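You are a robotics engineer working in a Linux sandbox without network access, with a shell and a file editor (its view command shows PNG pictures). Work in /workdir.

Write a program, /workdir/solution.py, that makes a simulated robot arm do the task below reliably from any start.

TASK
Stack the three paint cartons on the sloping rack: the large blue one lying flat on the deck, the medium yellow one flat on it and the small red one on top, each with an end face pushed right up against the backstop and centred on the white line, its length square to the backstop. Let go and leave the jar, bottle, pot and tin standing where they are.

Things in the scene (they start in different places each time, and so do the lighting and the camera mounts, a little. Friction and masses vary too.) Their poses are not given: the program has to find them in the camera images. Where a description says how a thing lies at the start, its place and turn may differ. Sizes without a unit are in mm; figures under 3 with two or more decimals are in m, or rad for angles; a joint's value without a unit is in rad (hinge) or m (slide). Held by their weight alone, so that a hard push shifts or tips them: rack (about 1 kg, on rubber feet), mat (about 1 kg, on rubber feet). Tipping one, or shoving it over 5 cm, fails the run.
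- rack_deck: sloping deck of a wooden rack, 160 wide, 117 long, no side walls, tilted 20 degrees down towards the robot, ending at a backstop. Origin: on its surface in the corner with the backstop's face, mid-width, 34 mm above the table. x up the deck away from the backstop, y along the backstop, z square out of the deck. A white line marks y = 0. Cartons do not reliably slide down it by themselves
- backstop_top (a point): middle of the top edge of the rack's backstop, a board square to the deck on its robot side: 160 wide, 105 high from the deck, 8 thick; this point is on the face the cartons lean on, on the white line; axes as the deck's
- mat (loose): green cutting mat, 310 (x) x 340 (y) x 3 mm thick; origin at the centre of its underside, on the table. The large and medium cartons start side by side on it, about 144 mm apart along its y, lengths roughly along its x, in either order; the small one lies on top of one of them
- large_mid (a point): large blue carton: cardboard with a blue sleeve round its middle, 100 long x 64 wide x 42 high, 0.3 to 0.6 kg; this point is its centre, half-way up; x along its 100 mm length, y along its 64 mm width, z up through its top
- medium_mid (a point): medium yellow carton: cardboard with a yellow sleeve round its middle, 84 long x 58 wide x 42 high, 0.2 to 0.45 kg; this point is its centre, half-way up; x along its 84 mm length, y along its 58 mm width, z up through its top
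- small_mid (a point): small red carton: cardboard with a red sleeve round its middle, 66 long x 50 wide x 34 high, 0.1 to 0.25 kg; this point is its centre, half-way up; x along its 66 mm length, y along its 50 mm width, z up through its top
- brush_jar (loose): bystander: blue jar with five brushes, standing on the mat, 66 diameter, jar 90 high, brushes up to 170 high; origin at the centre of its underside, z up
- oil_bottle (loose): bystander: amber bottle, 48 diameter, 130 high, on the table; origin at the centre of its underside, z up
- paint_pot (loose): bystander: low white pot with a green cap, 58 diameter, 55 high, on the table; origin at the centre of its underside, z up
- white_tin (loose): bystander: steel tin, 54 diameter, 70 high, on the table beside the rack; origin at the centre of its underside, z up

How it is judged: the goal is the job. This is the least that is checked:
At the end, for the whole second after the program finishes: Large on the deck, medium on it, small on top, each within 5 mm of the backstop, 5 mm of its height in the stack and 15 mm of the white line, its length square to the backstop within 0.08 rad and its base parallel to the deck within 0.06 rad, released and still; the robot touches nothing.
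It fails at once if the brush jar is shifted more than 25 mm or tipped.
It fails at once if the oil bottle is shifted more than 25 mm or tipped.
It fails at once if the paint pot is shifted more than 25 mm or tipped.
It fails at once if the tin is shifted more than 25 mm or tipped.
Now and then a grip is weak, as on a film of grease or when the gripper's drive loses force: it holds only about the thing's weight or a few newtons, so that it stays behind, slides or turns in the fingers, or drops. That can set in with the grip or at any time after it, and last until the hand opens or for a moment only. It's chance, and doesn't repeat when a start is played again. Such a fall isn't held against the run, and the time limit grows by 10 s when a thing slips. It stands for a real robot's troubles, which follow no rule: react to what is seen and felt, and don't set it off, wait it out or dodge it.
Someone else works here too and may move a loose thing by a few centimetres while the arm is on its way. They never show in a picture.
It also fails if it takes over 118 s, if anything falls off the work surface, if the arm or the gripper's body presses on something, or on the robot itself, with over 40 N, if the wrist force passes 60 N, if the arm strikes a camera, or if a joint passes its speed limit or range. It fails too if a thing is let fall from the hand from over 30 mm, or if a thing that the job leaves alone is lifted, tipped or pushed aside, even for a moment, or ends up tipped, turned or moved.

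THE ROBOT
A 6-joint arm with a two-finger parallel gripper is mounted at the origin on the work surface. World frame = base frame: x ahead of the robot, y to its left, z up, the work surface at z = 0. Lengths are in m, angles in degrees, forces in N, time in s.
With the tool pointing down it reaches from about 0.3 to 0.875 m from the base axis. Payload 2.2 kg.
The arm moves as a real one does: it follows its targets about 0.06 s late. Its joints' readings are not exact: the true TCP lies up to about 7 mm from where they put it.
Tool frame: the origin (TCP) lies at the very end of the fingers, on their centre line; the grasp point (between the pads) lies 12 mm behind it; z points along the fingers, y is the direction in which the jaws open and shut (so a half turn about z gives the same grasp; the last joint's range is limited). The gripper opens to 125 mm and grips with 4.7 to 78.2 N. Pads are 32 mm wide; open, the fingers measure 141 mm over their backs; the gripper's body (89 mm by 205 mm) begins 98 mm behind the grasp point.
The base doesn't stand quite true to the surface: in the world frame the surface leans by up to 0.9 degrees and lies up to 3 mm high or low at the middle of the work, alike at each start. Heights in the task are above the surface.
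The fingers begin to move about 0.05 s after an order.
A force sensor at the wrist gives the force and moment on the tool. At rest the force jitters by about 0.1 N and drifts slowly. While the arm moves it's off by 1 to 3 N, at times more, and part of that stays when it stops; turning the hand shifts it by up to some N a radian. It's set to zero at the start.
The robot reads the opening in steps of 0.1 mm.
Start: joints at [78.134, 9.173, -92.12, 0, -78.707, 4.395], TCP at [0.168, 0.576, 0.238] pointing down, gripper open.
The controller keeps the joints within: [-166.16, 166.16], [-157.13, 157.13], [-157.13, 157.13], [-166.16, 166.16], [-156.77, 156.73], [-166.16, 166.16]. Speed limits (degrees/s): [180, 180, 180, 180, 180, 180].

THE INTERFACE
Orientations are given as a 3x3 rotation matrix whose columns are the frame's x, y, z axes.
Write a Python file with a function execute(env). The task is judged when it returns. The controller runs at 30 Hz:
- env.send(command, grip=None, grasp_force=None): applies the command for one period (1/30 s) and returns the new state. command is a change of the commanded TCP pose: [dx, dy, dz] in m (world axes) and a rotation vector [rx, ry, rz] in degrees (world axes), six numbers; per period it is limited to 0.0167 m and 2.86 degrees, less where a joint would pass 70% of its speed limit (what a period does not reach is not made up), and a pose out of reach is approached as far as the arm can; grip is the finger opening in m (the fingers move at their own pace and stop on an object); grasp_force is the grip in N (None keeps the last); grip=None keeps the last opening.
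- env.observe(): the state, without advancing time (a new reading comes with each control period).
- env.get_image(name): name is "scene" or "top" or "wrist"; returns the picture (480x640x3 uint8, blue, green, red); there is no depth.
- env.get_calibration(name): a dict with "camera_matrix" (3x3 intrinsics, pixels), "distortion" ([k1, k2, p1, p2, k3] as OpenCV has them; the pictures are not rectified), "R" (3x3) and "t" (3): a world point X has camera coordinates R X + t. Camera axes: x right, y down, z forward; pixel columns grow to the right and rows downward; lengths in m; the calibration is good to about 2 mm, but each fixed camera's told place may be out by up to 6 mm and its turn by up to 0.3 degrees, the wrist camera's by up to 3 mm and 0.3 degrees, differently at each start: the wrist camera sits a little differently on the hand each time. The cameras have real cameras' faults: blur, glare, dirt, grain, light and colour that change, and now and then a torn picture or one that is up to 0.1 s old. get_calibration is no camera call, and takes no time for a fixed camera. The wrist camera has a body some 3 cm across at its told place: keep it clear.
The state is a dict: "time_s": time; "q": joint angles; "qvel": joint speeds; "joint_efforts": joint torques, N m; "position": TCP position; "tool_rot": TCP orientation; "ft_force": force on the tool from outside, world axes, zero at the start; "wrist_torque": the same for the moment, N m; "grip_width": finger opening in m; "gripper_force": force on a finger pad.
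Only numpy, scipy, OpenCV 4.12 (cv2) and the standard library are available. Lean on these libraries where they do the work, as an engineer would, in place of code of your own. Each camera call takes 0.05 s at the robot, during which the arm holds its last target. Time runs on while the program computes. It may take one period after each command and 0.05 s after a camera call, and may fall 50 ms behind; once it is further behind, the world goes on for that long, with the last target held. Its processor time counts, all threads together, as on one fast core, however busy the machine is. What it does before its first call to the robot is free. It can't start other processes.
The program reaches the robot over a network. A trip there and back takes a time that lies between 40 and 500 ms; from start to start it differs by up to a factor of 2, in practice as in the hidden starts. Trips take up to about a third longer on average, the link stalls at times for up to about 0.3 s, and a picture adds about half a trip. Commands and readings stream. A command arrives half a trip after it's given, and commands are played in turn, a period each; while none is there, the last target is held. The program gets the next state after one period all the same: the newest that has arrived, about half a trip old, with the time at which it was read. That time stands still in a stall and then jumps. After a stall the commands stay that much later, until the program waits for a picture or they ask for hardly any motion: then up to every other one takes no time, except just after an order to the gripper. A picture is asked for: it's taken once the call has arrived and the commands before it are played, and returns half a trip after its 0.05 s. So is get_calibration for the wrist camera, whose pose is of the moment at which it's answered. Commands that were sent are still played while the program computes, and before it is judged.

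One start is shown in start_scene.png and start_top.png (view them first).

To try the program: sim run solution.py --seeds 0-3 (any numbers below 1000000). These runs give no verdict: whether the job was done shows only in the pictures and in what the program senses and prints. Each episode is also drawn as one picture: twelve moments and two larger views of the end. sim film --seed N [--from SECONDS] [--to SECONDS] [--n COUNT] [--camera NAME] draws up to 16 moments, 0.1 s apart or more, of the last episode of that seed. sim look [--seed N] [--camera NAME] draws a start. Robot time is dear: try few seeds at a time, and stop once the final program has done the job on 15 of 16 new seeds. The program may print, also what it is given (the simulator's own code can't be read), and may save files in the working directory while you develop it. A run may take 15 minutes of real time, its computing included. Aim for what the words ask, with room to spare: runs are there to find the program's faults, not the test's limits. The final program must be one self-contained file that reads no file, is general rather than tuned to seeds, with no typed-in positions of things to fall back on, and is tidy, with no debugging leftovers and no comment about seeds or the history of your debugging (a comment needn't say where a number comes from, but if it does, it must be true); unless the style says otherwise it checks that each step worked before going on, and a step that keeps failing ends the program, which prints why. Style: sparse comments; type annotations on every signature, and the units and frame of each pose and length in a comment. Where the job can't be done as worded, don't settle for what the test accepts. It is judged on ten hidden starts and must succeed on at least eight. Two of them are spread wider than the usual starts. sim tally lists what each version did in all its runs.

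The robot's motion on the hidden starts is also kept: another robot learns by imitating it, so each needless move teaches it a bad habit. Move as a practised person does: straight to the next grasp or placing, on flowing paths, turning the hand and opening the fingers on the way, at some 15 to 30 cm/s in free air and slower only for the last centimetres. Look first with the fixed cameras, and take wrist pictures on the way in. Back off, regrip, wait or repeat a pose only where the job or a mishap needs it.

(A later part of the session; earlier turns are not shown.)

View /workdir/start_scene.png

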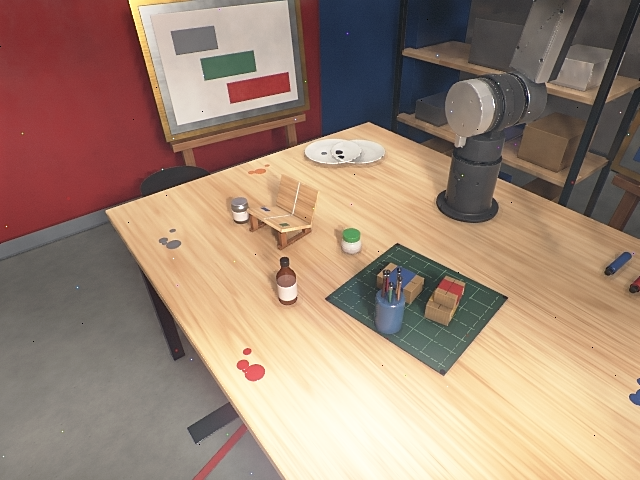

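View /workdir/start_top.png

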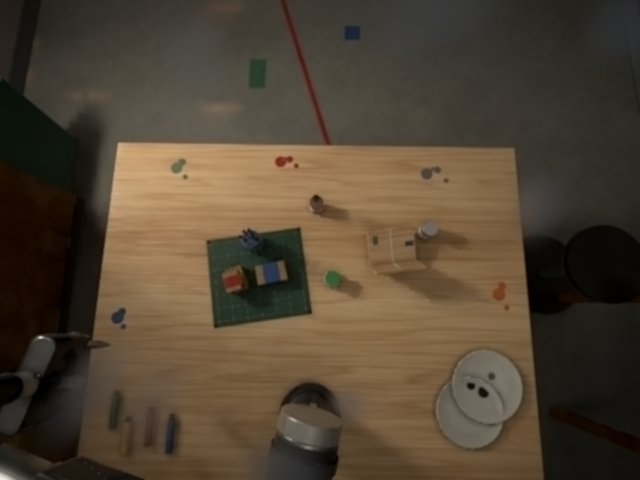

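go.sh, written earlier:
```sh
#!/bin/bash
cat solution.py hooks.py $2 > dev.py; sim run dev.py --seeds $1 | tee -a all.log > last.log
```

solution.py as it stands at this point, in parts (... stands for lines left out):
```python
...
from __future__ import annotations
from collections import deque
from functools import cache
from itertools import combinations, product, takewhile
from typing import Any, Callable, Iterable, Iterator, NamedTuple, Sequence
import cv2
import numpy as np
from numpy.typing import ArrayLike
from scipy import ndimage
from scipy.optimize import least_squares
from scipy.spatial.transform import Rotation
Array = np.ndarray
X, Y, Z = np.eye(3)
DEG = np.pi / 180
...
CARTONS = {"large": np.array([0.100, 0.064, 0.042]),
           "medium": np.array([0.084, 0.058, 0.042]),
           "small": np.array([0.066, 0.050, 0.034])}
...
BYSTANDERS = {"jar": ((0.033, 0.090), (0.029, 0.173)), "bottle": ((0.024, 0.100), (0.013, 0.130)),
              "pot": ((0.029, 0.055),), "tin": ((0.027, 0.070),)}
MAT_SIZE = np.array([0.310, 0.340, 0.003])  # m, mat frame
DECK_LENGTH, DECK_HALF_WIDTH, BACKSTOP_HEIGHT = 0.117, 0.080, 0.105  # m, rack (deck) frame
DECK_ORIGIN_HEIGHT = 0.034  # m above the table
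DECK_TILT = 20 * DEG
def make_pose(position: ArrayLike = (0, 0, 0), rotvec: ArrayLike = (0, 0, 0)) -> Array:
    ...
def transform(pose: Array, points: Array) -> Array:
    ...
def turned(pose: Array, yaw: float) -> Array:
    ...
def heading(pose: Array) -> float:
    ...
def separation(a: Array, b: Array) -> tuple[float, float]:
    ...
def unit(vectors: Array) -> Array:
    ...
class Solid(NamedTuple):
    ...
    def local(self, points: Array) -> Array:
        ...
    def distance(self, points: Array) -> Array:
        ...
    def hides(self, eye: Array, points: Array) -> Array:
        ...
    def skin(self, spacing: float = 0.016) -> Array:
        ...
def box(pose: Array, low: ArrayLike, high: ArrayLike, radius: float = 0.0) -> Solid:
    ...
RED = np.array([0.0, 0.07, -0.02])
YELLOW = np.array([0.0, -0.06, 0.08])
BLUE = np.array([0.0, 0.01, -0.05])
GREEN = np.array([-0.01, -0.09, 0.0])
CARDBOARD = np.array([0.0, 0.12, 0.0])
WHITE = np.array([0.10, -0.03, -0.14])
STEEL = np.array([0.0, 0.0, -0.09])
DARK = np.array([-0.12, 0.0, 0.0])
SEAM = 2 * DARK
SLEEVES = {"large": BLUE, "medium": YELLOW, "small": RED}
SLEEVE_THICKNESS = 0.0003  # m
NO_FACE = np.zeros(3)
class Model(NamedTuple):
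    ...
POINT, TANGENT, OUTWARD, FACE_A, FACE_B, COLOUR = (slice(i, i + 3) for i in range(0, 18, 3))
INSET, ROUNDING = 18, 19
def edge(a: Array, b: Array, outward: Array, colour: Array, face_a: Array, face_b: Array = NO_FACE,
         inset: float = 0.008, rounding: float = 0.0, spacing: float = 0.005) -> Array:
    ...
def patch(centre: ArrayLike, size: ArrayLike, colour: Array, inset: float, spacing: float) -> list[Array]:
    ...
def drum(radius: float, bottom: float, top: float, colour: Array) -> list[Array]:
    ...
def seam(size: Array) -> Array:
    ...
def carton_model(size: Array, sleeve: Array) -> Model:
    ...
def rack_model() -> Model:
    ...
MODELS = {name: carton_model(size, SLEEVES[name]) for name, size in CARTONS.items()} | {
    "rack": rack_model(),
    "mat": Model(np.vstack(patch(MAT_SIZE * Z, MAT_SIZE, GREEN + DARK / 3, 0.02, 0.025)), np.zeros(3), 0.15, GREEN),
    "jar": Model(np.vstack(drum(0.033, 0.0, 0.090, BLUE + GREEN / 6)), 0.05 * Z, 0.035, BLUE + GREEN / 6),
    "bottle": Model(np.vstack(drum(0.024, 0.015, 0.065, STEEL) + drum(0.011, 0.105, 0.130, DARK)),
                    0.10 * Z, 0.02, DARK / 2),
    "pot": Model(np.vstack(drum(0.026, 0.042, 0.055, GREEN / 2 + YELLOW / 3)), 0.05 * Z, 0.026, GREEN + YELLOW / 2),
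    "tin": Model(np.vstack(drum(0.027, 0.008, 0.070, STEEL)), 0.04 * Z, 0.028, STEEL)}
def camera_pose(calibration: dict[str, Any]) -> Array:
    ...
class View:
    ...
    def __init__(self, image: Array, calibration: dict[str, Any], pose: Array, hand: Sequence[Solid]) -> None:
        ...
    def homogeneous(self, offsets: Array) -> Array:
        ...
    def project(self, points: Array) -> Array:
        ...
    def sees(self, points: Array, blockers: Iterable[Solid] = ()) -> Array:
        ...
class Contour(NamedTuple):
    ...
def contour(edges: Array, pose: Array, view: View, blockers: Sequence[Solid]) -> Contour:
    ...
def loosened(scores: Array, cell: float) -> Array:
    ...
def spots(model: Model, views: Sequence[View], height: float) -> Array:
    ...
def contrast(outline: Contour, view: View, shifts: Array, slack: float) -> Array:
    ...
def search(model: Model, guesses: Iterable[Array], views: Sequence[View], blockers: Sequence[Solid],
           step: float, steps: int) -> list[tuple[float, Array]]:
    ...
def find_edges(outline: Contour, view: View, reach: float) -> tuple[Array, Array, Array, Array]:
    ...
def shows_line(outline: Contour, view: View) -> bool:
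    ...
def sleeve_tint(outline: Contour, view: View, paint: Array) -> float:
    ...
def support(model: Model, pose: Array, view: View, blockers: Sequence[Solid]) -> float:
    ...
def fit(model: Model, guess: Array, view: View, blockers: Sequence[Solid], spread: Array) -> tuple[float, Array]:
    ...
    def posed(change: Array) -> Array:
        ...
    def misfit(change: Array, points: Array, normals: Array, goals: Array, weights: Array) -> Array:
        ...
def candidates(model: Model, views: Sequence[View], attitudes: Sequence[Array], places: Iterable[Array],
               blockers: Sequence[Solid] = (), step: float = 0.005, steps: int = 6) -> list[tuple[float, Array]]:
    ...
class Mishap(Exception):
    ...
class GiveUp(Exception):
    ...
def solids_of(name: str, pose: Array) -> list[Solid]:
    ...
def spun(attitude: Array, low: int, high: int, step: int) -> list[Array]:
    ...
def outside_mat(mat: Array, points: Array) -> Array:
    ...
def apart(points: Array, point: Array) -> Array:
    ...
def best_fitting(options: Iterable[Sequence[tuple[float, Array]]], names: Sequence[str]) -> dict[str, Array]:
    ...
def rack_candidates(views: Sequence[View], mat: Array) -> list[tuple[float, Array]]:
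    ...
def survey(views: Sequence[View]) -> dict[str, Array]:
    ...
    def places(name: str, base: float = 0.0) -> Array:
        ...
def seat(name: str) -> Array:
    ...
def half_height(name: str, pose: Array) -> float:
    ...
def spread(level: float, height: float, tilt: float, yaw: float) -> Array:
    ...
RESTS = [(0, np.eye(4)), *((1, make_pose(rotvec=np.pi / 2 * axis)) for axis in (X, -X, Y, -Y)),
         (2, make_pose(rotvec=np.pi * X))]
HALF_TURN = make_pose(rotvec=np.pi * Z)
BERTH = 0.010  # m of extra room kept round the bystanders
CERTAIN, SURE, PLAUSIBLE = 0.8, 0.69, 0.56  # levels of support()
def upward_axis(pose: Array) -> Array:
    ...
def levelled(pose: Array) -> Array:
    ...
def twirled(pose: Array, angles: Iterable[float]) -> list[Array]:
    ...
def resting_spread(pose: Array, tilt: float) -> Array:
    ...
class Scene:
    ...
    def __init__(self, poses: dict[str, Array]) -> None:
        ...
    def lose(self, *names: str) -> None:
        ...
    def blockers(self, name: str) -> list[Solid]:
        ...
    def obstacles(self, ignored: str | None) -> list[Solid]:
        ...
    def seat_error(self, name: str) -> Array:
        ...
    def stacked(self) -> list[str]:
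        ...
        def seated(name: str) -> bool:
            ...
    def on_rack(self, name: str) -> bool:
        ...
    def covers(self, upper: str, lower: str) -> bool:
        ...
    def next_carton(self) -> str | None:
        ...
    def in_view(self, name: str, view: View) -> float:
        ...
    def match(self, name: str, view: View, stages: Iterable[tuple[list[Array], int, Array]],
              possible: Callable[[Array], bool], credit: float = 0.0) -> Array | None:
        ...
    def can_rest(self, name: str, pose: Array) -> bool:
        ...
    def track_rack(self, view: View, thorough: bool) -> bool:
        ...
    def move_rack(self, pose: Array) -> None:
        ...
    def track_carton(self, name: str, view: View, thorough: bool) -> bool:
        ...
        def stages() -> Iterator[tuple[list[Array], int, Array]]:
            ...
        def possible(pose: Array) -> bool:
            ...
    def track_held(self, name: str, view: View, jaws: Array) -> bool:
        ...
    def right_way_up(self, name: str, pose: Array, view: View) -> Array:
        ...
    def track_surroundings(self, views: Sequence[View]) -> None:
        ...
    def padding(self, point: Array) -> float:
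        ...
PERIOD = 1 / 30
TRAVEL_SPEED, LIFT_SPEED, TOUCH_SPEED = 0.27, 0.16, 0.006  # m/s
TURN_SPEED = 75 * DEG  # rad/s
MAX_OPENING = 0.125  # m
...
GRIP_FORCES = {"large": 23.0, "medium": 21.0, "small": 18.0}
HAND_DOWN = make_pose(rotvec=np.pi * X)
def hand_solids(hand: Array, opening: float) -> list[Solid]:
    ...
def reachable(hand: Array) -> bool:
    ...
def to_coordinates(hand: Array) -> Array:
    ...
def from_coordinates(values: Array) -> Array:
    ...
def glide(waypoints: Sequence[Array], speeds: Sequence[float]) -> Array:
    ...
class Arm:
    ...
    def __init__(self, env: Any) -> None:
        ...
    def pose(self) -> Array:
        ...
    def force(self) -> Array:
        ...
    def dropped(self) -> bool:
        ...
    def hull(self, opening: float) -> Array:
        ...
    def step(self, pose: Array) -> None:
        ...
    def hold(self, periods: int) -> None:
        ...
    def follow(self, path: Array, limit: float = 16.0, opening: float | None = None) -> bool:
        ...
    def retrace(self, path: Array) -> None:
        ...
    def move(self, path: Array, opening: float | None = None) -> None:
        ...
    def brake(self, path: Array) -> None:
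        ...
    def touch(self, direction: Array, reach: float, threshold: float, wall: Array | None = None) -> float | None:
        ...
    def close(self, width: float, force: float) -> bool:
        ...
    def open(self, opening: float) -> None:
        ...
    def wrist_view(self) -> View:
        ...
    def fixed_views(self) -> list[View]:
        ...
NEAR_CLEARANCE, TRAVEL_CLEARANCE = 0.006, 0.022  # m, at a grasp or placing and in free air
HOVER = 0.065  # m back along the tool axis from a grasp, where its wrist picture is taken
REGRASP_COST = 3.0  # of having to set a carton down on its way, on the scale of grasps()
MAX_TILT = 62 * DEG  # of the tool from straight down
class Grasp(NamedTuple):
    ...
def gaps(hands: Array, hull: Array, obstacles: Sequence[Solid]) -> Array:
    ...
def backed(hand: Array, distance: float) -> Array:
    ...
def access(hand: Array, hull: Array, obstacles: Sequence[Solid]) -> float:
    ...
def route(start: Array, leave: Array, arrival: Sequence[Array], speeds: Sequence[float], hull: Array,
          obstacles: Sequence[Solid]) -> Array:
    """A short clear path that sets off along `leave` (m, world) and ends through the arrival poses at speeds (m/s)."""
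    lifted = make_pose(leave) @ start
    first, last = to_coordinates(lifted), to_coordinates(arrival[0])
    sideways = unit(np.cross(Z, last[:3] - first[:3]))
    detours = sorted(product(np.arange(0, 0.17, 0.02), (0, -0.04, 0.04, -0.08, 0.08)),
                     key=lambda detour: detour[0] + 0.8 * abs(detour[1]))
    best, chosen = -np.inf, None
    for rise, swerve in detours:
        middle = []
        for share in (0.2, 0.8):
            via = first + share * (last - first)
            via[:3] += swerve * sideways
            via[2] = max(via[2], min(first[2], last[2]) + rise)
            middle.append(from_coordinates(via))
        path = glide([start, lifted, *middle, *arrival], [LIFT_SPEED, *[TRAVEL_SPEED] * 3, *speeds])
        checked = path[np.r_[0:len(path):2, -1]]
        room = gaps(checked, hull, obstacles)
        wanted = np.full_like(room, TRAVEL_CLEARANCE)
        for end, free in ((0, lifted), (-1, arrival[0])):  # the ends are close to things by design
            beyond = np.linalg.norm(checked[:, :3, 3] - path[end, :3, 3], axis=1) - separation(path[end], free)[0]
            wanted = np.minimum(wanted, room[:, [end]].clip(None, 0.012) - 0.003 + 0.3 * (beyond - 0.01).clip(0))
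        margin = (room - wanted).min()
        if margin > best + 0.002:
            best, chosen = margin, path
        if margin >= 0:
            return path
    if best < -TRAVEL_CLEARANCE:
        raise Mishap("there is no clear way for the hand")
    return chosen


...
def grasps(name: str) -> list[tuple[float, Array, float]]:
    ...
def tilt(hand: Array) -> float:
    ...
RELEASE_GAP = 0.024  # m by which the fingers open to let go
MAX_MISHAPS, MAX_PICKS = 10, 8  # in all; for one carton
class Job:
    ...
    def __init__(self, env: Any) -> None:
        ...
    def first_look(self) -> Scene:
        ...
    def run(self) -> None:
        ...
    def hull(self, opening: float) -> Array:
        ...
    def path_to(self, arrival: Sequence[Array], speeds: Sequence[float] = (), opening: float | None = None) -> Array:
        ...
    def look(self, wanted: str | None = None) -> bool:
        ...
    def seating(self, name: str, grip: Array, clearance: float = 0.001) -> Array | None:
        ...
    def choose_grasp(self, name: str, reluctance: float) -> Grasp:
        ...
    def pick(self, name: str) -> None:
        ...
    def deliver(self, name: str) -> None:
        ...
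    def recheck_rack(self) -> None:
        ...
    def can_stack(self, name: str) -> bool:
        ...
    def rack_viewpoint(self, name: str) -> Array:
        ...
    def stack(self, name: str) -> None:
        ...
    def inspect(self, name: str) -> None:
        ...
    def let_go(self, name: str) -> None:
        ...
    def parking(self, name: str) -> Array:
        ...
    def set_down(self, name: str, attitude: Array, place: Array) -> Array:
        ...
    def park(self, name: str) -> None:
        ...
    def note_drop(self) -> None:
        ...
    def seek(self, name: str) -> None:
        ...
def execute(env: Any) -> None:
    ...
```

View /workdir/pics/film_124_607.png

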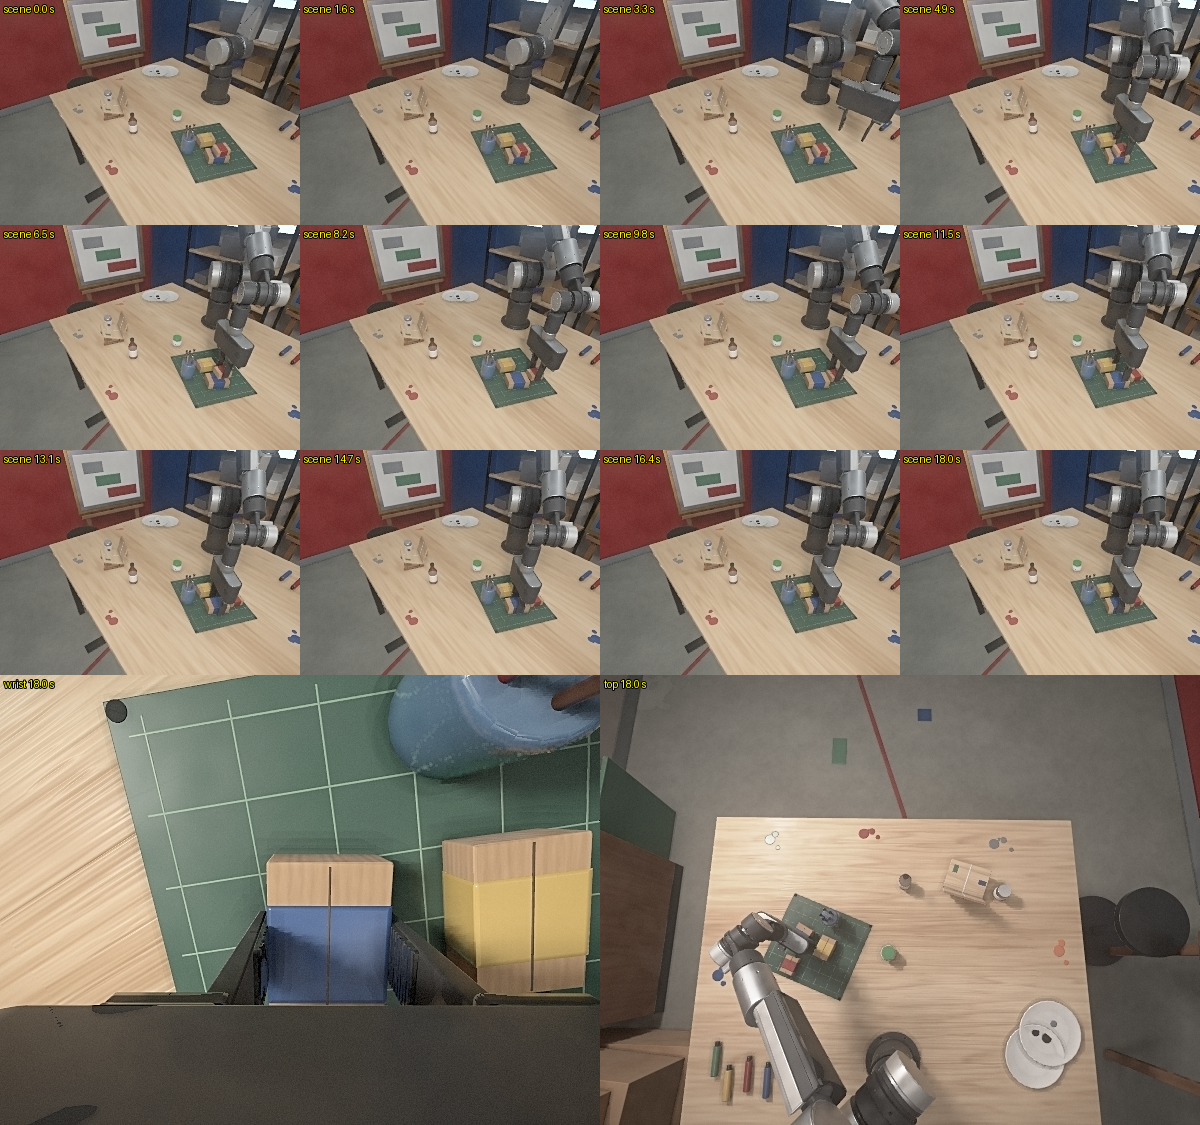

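```bash
cd /workdir && cp solution.py v_e9.py && python3 - <<'E'
from ed import *
between("    detours = sorted(product(np.arange(0, 0.17","            via = first + share",'''    # Each is a rise (m), a swerve (m) and the share of the way over which they build up.
    detours = [*product(np.arange(0, 0.17, 0.02), (0, -0.04, 0.04, -0.08, 0.08), [0.2]),
               *product(np.arange(0.04, 0.25, 0.04), (0, -0.05, 0.05), [0.0])]
    best, chosen = -np.inf, None
    for rise, swerve, ramp in sorted(detours, key=lambda detour: detour[0] + 0.8 * abs(detour[1]) - 0.3 * detour[2]):
        middle = []
        for share in (ramp, 1 - ramp):
''')
save()
E
sed -n '/^def route/,/^@cache/p' solution.py; cat ed.py; cat pl.py | head -40
```

```text
def route(start: Array, leave: Array, arrival: Sequence[Array], speeds: Sequence[float], hull: Array,
          obstacles: Sequence[Solid]) -> Array:
    """A short clear path that sets off along `leave` (m, world) and ends through the arrival poses at speeds (m/s)."""
    lifted = make_pose(leave) @ start
    first, last = to_coordinates(lifted), to_coordinates(arrival[0])
    sideways = unit(np.cross(Z, last[:3] - first[:3]))
    # Each is a rise (m), a swerve (m) and the share of the way over which they build up.
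    detours = [*product(np.arange(0, 0.17, 0.02), (0, -0.04, 0.04, -0.08, 0.08), [0.2]),
               *product(np.arange(0.04, 0.25, 0.04), (0, -0.05, 0.05), [0.0])]
    best, chosen = -np.inf, None
    for rise, swerve, ramp in sorted(detours, key=lambda detour: detour[0] + 0.8 * abs(detour[1]) - 0.3 * detour[2]):
        middle = []
        for share in (ramp, 1 - ramp):
            via = first + share * (last - first)
            via[:3] += swerve * sideways
            via[2] = max(via[2], min(first[2], last[2]) + rise)
            middle.append(from_coordinates(via))
        path = glide([start, lifted, *middle, *arrival], [LIFT_SPEED, *[TRAVEL_SPEED] * 3, *speeds])
        checked = path[np.r_[0:len(path):2, -1]]
        room = gaps(checked, hull, obstacles)
        wanted = np.full_like(room, TRAVEL_CLEARANCE)
        for end, free in ((0, lifted), (-1, arrival[0])):  # the ends are close to things by design
            beyond = np.linalg.norm(checked[:, :3, 3] - path[end, :3, 3], axis=1) - separation(path[end], free)[0]
            wanted = np.minimum(wanted, room[:, [end]].clip(None, 0.012) - 0.003 + 0.3 * (beyond - 0.01).clip(0))
        margin = (room - wanted).min()
        if margin > best + 0.002:
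            best, chosen = margin, path
        if margin >= 0:
            return path
    if best < -TRAVEL_CLEARANCE:
        raise Mishap("there is no clear way for the hand")
    return chosen


@cache
s=open('solution.py').read()
def rep(a,b):
    global s
    assert s.count(a)==1,(s.count(a),a);s=s.replace(a,b)
def between(a,b,t):
    global s
    assert s.count(a)==1,(s.count(a),a);i=s.index(a);j=s.index(b,i);s=s[:i]+t+s[j:]
def save(): open('solution.py','w').write(s)
import sys,pickle,numpy as np,cv2
A=[]
for k in sys.argv[1:]:
    log=pickle.load(open(f'd/r{k}.pkl','rb'))[1];T,i=np.unique([l[2]['time_s'] for l in log],return_index=True)
    P=np.array([log[j][2]['position'] for j in i]);H=np.array([log[j][2]['gripper_force']>2 for j in i]);im=np.full((620,1700,3),255,np.uint8)
    V=np.linalg.norm(np.diff(P,axis=0),axis=1)/np.diff(T)
    for j in range(len(V)-1):
        c=(0,0,220) if H[j] else (200,80,0)
        for f in (lambda j:(T[j]*30,200-V[j]*500),lambda j:(560-P[j,1]*1300,600-P[j,2]*1300),lambda j:(1400-P[j,1]*700,800-P[j,0]*700)):
            cv2.line(im,tuple(map(int,f(j))),tuple(map(int,f(j+1))),c,1,cv2.LINE_AA)
    for v in(0,.15,.3): cv2.line(im,(0,int(200-v*500)),(1700,int(200-v*500)),(190,190,190))
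    A.append(im)
cv2.imwrite('pics/P.png',np.vstack(A))
```

```bash
cd /workdir && cat > mc.py <<'E'
import sys,glob,pickle,os,time,importlib,numpy as np
S=importlib.import_module(sys.argv[1]); from types import SimpleNamespace as NS
fs=sorted(glob.glob('d/r*.pkl'),key=os.path.getmtime)[-30:]
scenes=[]
for f in fs:
    sh=pickle.load(open(f,'rb'))[0]
    if sh and 'after' in sh[0]: scenes.append((sh[0]['after'],np.linalg.inv(sh[0]['tool'])@sh[0]['pose']))
rng=np.random.default_rng(0);res=[];fail={}
for it in range(300):
    poses,mount=scenes[it%len(scenes)];poses=dict(poses)
    poses['small']=S.make_pose((0.3,0.5,0.017))
    for k in S.BYSTANDERS: poses[k]=S.make_pose((*rng.uniform(-.05,.05,2),0))@poses[k]
    a=rng.uniform(-.5,.5);c=poses['mat'][:3,3]
    for k in('mat','jar','large','medium'): poses[k]=S.make_pose(c,a*S.Z)@S.make_pose(-c)@poses[k]
    if min(s.distance(poses[b][:3,3]+.02*S.Z)-S.BYSTANDERS[b][0][0] for k in('large','medium','rack') for s in S.solids_of(k,poses[k]) for b in S.BYSTANDERS)<.02: continue
    j=S.Job.__new__(S.Job);arm=j.arm=S.Arm.__new__(S.Arm);arm.mount=mount;j.scene=S.Scene(poses);j.from_rack=False
    n=('large','medium')[it//len(scenes)%2];j.held=None;arm.held_width=None;arm.opening=.09
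    arm.target=poses['rack']@S.seat('large')@S.backed(S.HAND_DOWN,-.008);j.leave=-.05*arm.target[:3,2]
    try:
        st='grasp';g=j.choose_grasp(n,.1);hand=poses[n]@g.tool;t=time.process_time()
        st='in';p=j.path_to([S.backed(hand,S.HOVER)],opening=g.opening);by=[s for k in S.BYSTANDERS for s in S.solids_of(k,poses[k])]
        r1=S.gaps(p,j.hull(g.opening),by).min()
        arm.target=hand;j.held=n;j.grip=g.tool;arm.held_width=g.width;j.leave=.03*S.Z
        if j.seating(n,g.tool) is None:
            st='park';p=j.path_to([S.make_pose(.03*S.Z)@j.parking(n)])
        else:
            st='out';t=time.process_time();p=j.path_to([j.rack_viewpoint(n)])
        res.append((time.process_time()-t,r1,S.gaps(p,j.hull(g.width),by).min(),p[:,2,3].max(),all(S.reachable(x) for x in p[::5])))
    except S.Mishap as m: fail[st+str(m)]=fail.get(st+str(m),0)+1
np.set_printoptions(precision=3,suppress=True)
print(len(res),fail);print(np.percentile(np.array(res,float),[0,5,50,95,100],axis=0))
E
python3 mc.py v_e9; python3 mc.py solution
```

View /workdir/pics/film_124_604.png

```bash
cd /workdir && cat f2.log
```

```text
157 {}
[[0.007 0.023 0.    0.051 1.   ]
 [0.008 0.027 0.018 0.105 1.   ]
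 [0.056 0.042 0.036 0.142 1.   ]
 [0.275 1.    0.071 0.205 1.   ]
 [0.34  1.    1.    0.209 1.   ]]
157 {}
[[0.006 0.023 0.013 0.051 1.   ]
 [0.008 0.027 0.018 0.105 1.   ]
 [0.053 0.042 0.036 0.142 1.   ]
 [0.269 1.    0.071 0.207 1.   ]
 [0.405 1.    1.    0.246 1.   ]]
```

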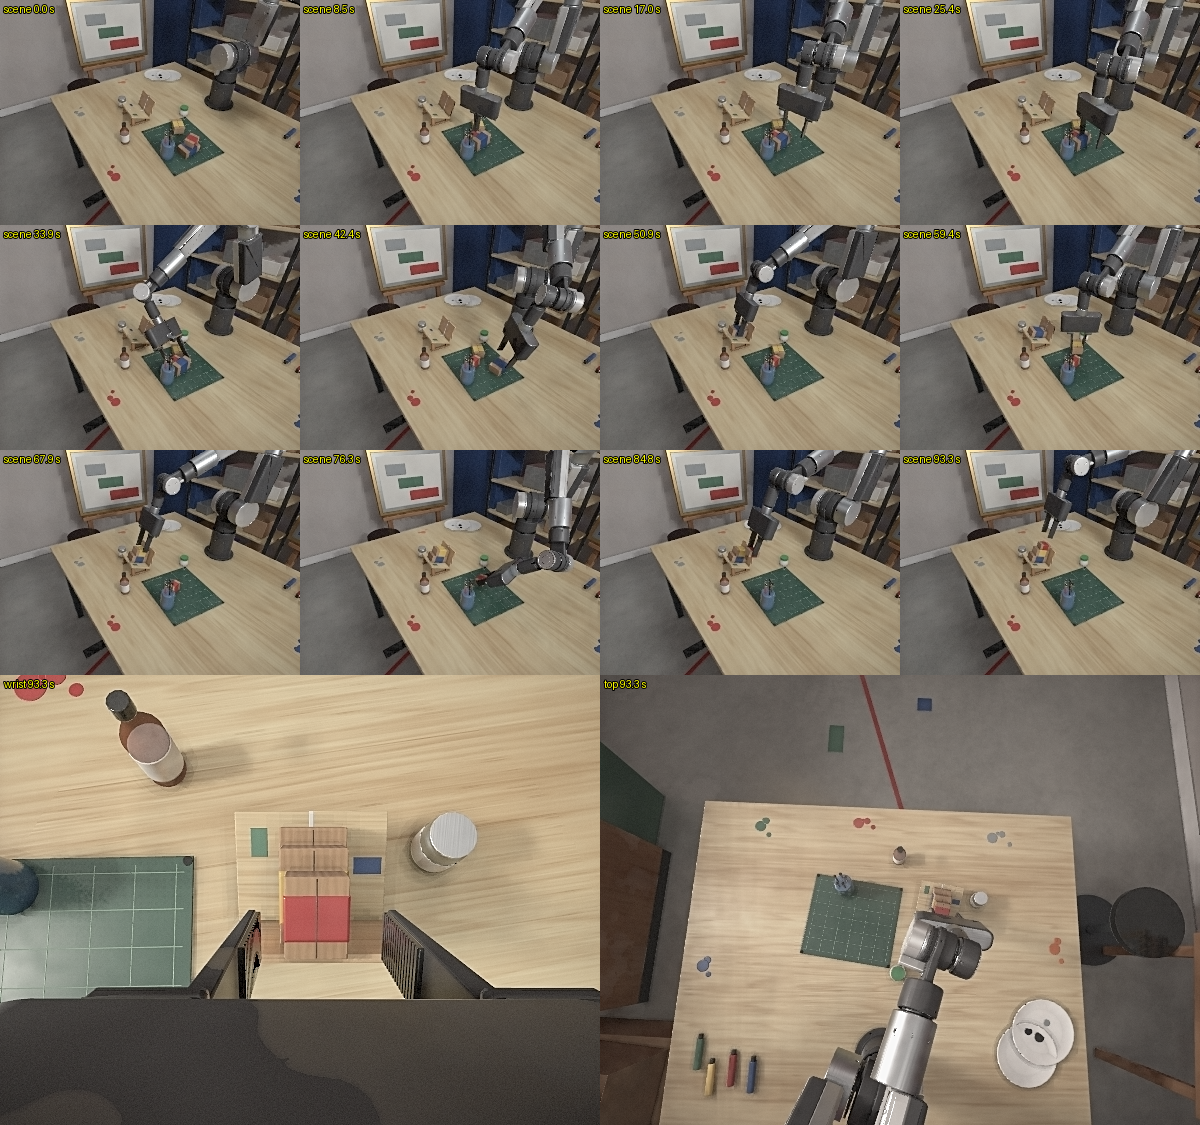

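```text
seed 600: ran (52.16 s, 2.04 s of it while the program computed)
  peaks : {'wrist_N': 21.74, 'joint_speed': 0.49}
  printed:
    The small carton is seen -1.3 mm from the backstop, -2.6 mm off the line and -0.002 rad off square.
    The three cartons are stacked.
seed 601: ran (50.89 s, 2.13 s of it while the program computed)
  peaks : {'wrist_N': 17.12, 'joint_speed': 0.37}
  printed:
    The small carton is seen -0.5 mm from the backstop, -1.8 mm off the line and -0.005 rad off square.
    The three cartons are stacked.
seed 602: ran (45.84 s, 2.03 s of it while the program computed)
  peaks : {'wrist_N': 21.55, 'joint_speed': 0.6}
  printed:
    The small carton is seen -0.7 mm from the backstop, -1.5 mm off the line and -0.003 rad off square.
    The three cartons are stacked.
seed 603: ran (58.67 s, 2.66 s of it while the program computed)
  peaks : {'wrist_N': 17.45, 'joint_speed': 0.27}
  printed:
    At 8.2 s the carton slipped out of the fingers.
    At 12.9 s the carton slipped out of the fingers.
    The small carton is seen -1.3 mm from the backstop, -0.3 mm off the line and 0.007 rad off square.
    The three cartons are stacked.
seed 604: ran (93.28 s, 12.8 s of it while the program computed)
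  peaks : {'wrist_N': 30.52, 'joint_speed': 0.7}
  printed:
    At 7.9 s the carton slipped out of the fingers.
    At 12.7 s the small carton is not where it was.
    At 23.7 s the large carton is not where it was.
    At 28.2 s there is no room to grasp the large carton.
    The small carton is seen -0.8 mm from the backstop, -0.9 mm off the line and -0.002 rad off square.
    The three cartons are stacked.
seed 605: ran (56.47 s, 2.26 s of it while the program computed)
  peaks : {'wrist_N': 20.35, 'joint_speed': 0.41}
  printed:
    At 22.8 s the carton slipped out of the fingers.
    The small carton is seen -1.6 mm from the backstop, -1.0 mm off the line and -0.005 rad off square.
    The three cartons are stacked.
seed 606: ran (48.06 s, 2.2 s of it while the program computed)
  peaks : {'wrist_N': 20.73, 'joint_speed': 0.58}
  printed:
    The small carton is seen -0.1 mm from the backstop, 1.8 mm off the line and 0.004 rad off square.
    The three cartons are stacked.
seed 607: ran (17.97 s, 4.55 s of it while the program computed)
  peaks : {'wrist_N': 12.78, 'joint_speed': 0.27}
  printed:
    At 13.6 s there is no clear way for the hand.
    At 13.6 s there is no clear way for the hand.
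    At 13.6 s there is no clear way for the hand.
    At 13.6 s there is no clear way for the hand.
    At 13.6 s there is no clear way for the hand.
    At 13.6 s there is no clear way for the hand.
    At 13.6 s there is no clear way for the hand.
    At 13.6 s there is no clear way for the hand.
    At 13.6 s there is no clear way for the hand.
    At 13.6 s there is no clear way for the hand.
    Stopped: too many steps failed, the last because there is no clear way for the hand.
seed 600 drawn, picture: /workdir/pics/film_124_600.png
seed 601 drawn, picture: /workdir/pics/film_124_601.png
seed 602 drawn, picture: /workdir/pics/film_124_602.png
seed 603 drawn, picture: /workdir/pics/film_124_603.png
seed 604 drawn, picture: /workdir/pics/film_124_604.png
seed 605 drawn, picture: /workdir/pics/film_124_605.png
seed 606 drawn, picture: /workdir/pics/film_124_606.png
seed 607 drawn, picture: /workdir/pics/film_124_607.png
8 run
```

```bash
cd /workdir && ./go.sh 607; cat last.log | cut -c1-190; sim film --seed 604 --from 6.5 --to 28 --n 16 --camera wrist
```

```text
seed 607: ran (58.33 s, 3.39 s of it while the program computed)
  peaks (forces smoothed over 0.04 s; joint_speed as a share of its limit): {'wrist_N': 15.87, 'joint_speed': 0.27}
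  printed:
    KEY 27407
      1.9 survey {'mat': (409, 305, -20), 'small': (421, 370, -18), 'large': (437, 365, -30), 'medium': (395, 256, -22), 'jar': (509, 240, 0), 'rack': (614, -270, -19), 'pot': (380, 20, 0), 
      3.7 look small
           small q 0.90 max 0.90 n1 [ 6.7 -1.6  0. ][ 0.   0.  -4.2]
           medium q 0.89 max 0.89 n1 [8.5 2.9 1.6][ 0.  -0.1 -0.6]
           large q 0.89 max 0.89 n1 [ 2.8 -4.1 -0.5][-0.   0.  -0.3]
           cpu 0.11
      5.8 close True [ 0. -0. -4.] pitch 0 open 90 [  45.4   13.7 -107.2   -0.   -58.9   67.1]
      6.9 look None
           small q 0.96 max 0.96 n1 [-0.9 -1.8 -4.1][ 0.  -0.9 -0. ]
           medium q 0.88 max 0.88 n1 [-0.1 -0.6 -0.8][-0.  -0.1  0.8]
           large q 0.94 max 0.94 n1 [ 0.2 -1.   0.2][ 0. -0. -0.]
           cpu 0.08
      9.6 touch 4.7
     11.0 look large
           medium q 0.82 max 0.82 n1 [-1.9 -0.6 -0.1][ 0.  -0.  -0.5]
           large q 0.85 max 0.85 n1 [-2.2  0.   0. ][0.  0.1 0. ]
           cpu 0.07
     13.2 close True [ 0. -0. -8.] pitch 0 open 104 [  44.1   17.5 -107.9    0.   -54.4   74.4]
     17.6 look rack
           large q 0.92 max 0.92 n1 [-0.4 -2.1  0.9][-0.   0.2 -0.2]
           rack q 0.97 max 0.97 n1 [5.9 3.1 2. ][1.  0.  2.4]
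           cpu 0.06
     21.3 touch 5.8
     22.9 touch 6.9
     27.6 look medium
           medium q 0.91 max 0.91 n1 [ 0.1  0.6 -0.7][ 0.  -0.  -0.1]
           cpu 0.04
     29.7 close True [ 0. -0. -8.] pitch 0 open 98 [  38.4    6.3 -121.5   -0.3  -52.1   61.5]
     33.4 look rack
           medium q 0.95 max 0.95 n1 [-1.3 -1.9  2.3][-0.   0.1 -0.1]
           rack q 0.89 max 0.89 n1 [ 2.9 -1.3  0.4][-0.  0.  0.]
           large q 0.82 max 0.82 n1 [-0.4  1.   3.3][-0.  -0.  -0.2]
           cpu 0.08 SEAT large [ 0.5  0.8  3.4 -0.2  0. ]
     37.5 touch 9.0
     38.9 touch 6.2
     43.0 look small
           small q 0.91 max 0.91 n1 [ 0.1  0.1 -1.7][ 0.   0.  -0.1]
           cpu 0.04
     45.1 close True [ 0. -0. -4.] pitch 0 open 90 [  54.1   11.3 -115.8    0.1  -53.    75.9]
     48.4 look rack
           small q 0.93 max 0.93 n1 [-0.7 -2.2  2. ][-0.   0.2 -0.1]
           rack q 0.88 max 0.88 n1 [-1.6  1.3 -1. ][ 0.  0. -0.]
           medium q 0.79 0.78 max 0.79 n2 [-1.2 -2.2 -3.7][-0.  -0.   0.3]
           cpu 0.10 SEAT medium [-1.7 -2.4 -3.3  0.3  0. ]
     53.6 touch 7.2
     55.1 touch 5.9
     56.4 look small
           rack q 1.00 max 1.00 n1 [-1.3  0.9 -0.3][-0. -0.  0.]
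           small q 0.66 0.53 max 0.66 n2 [-0.7 -0.2  1.2][-0.   0.  -0.5]
           cpu 0.10 SEAT small [-0.2 -0.4  1.4 -0.5  0. ]
    The small carton is seen -0.2 mm from the backstop, -0.4 mm off the line and -0.009 rad off square.
    The three cartons are stacked.
seed 607 drawn, picture: /workdir/pics/film_125_607.png
1 run
picture: /workdir/pics/part_3_604.png
```

View /workdir/pics/part_3_604.png

View /workdir/pics/film_125_607.png

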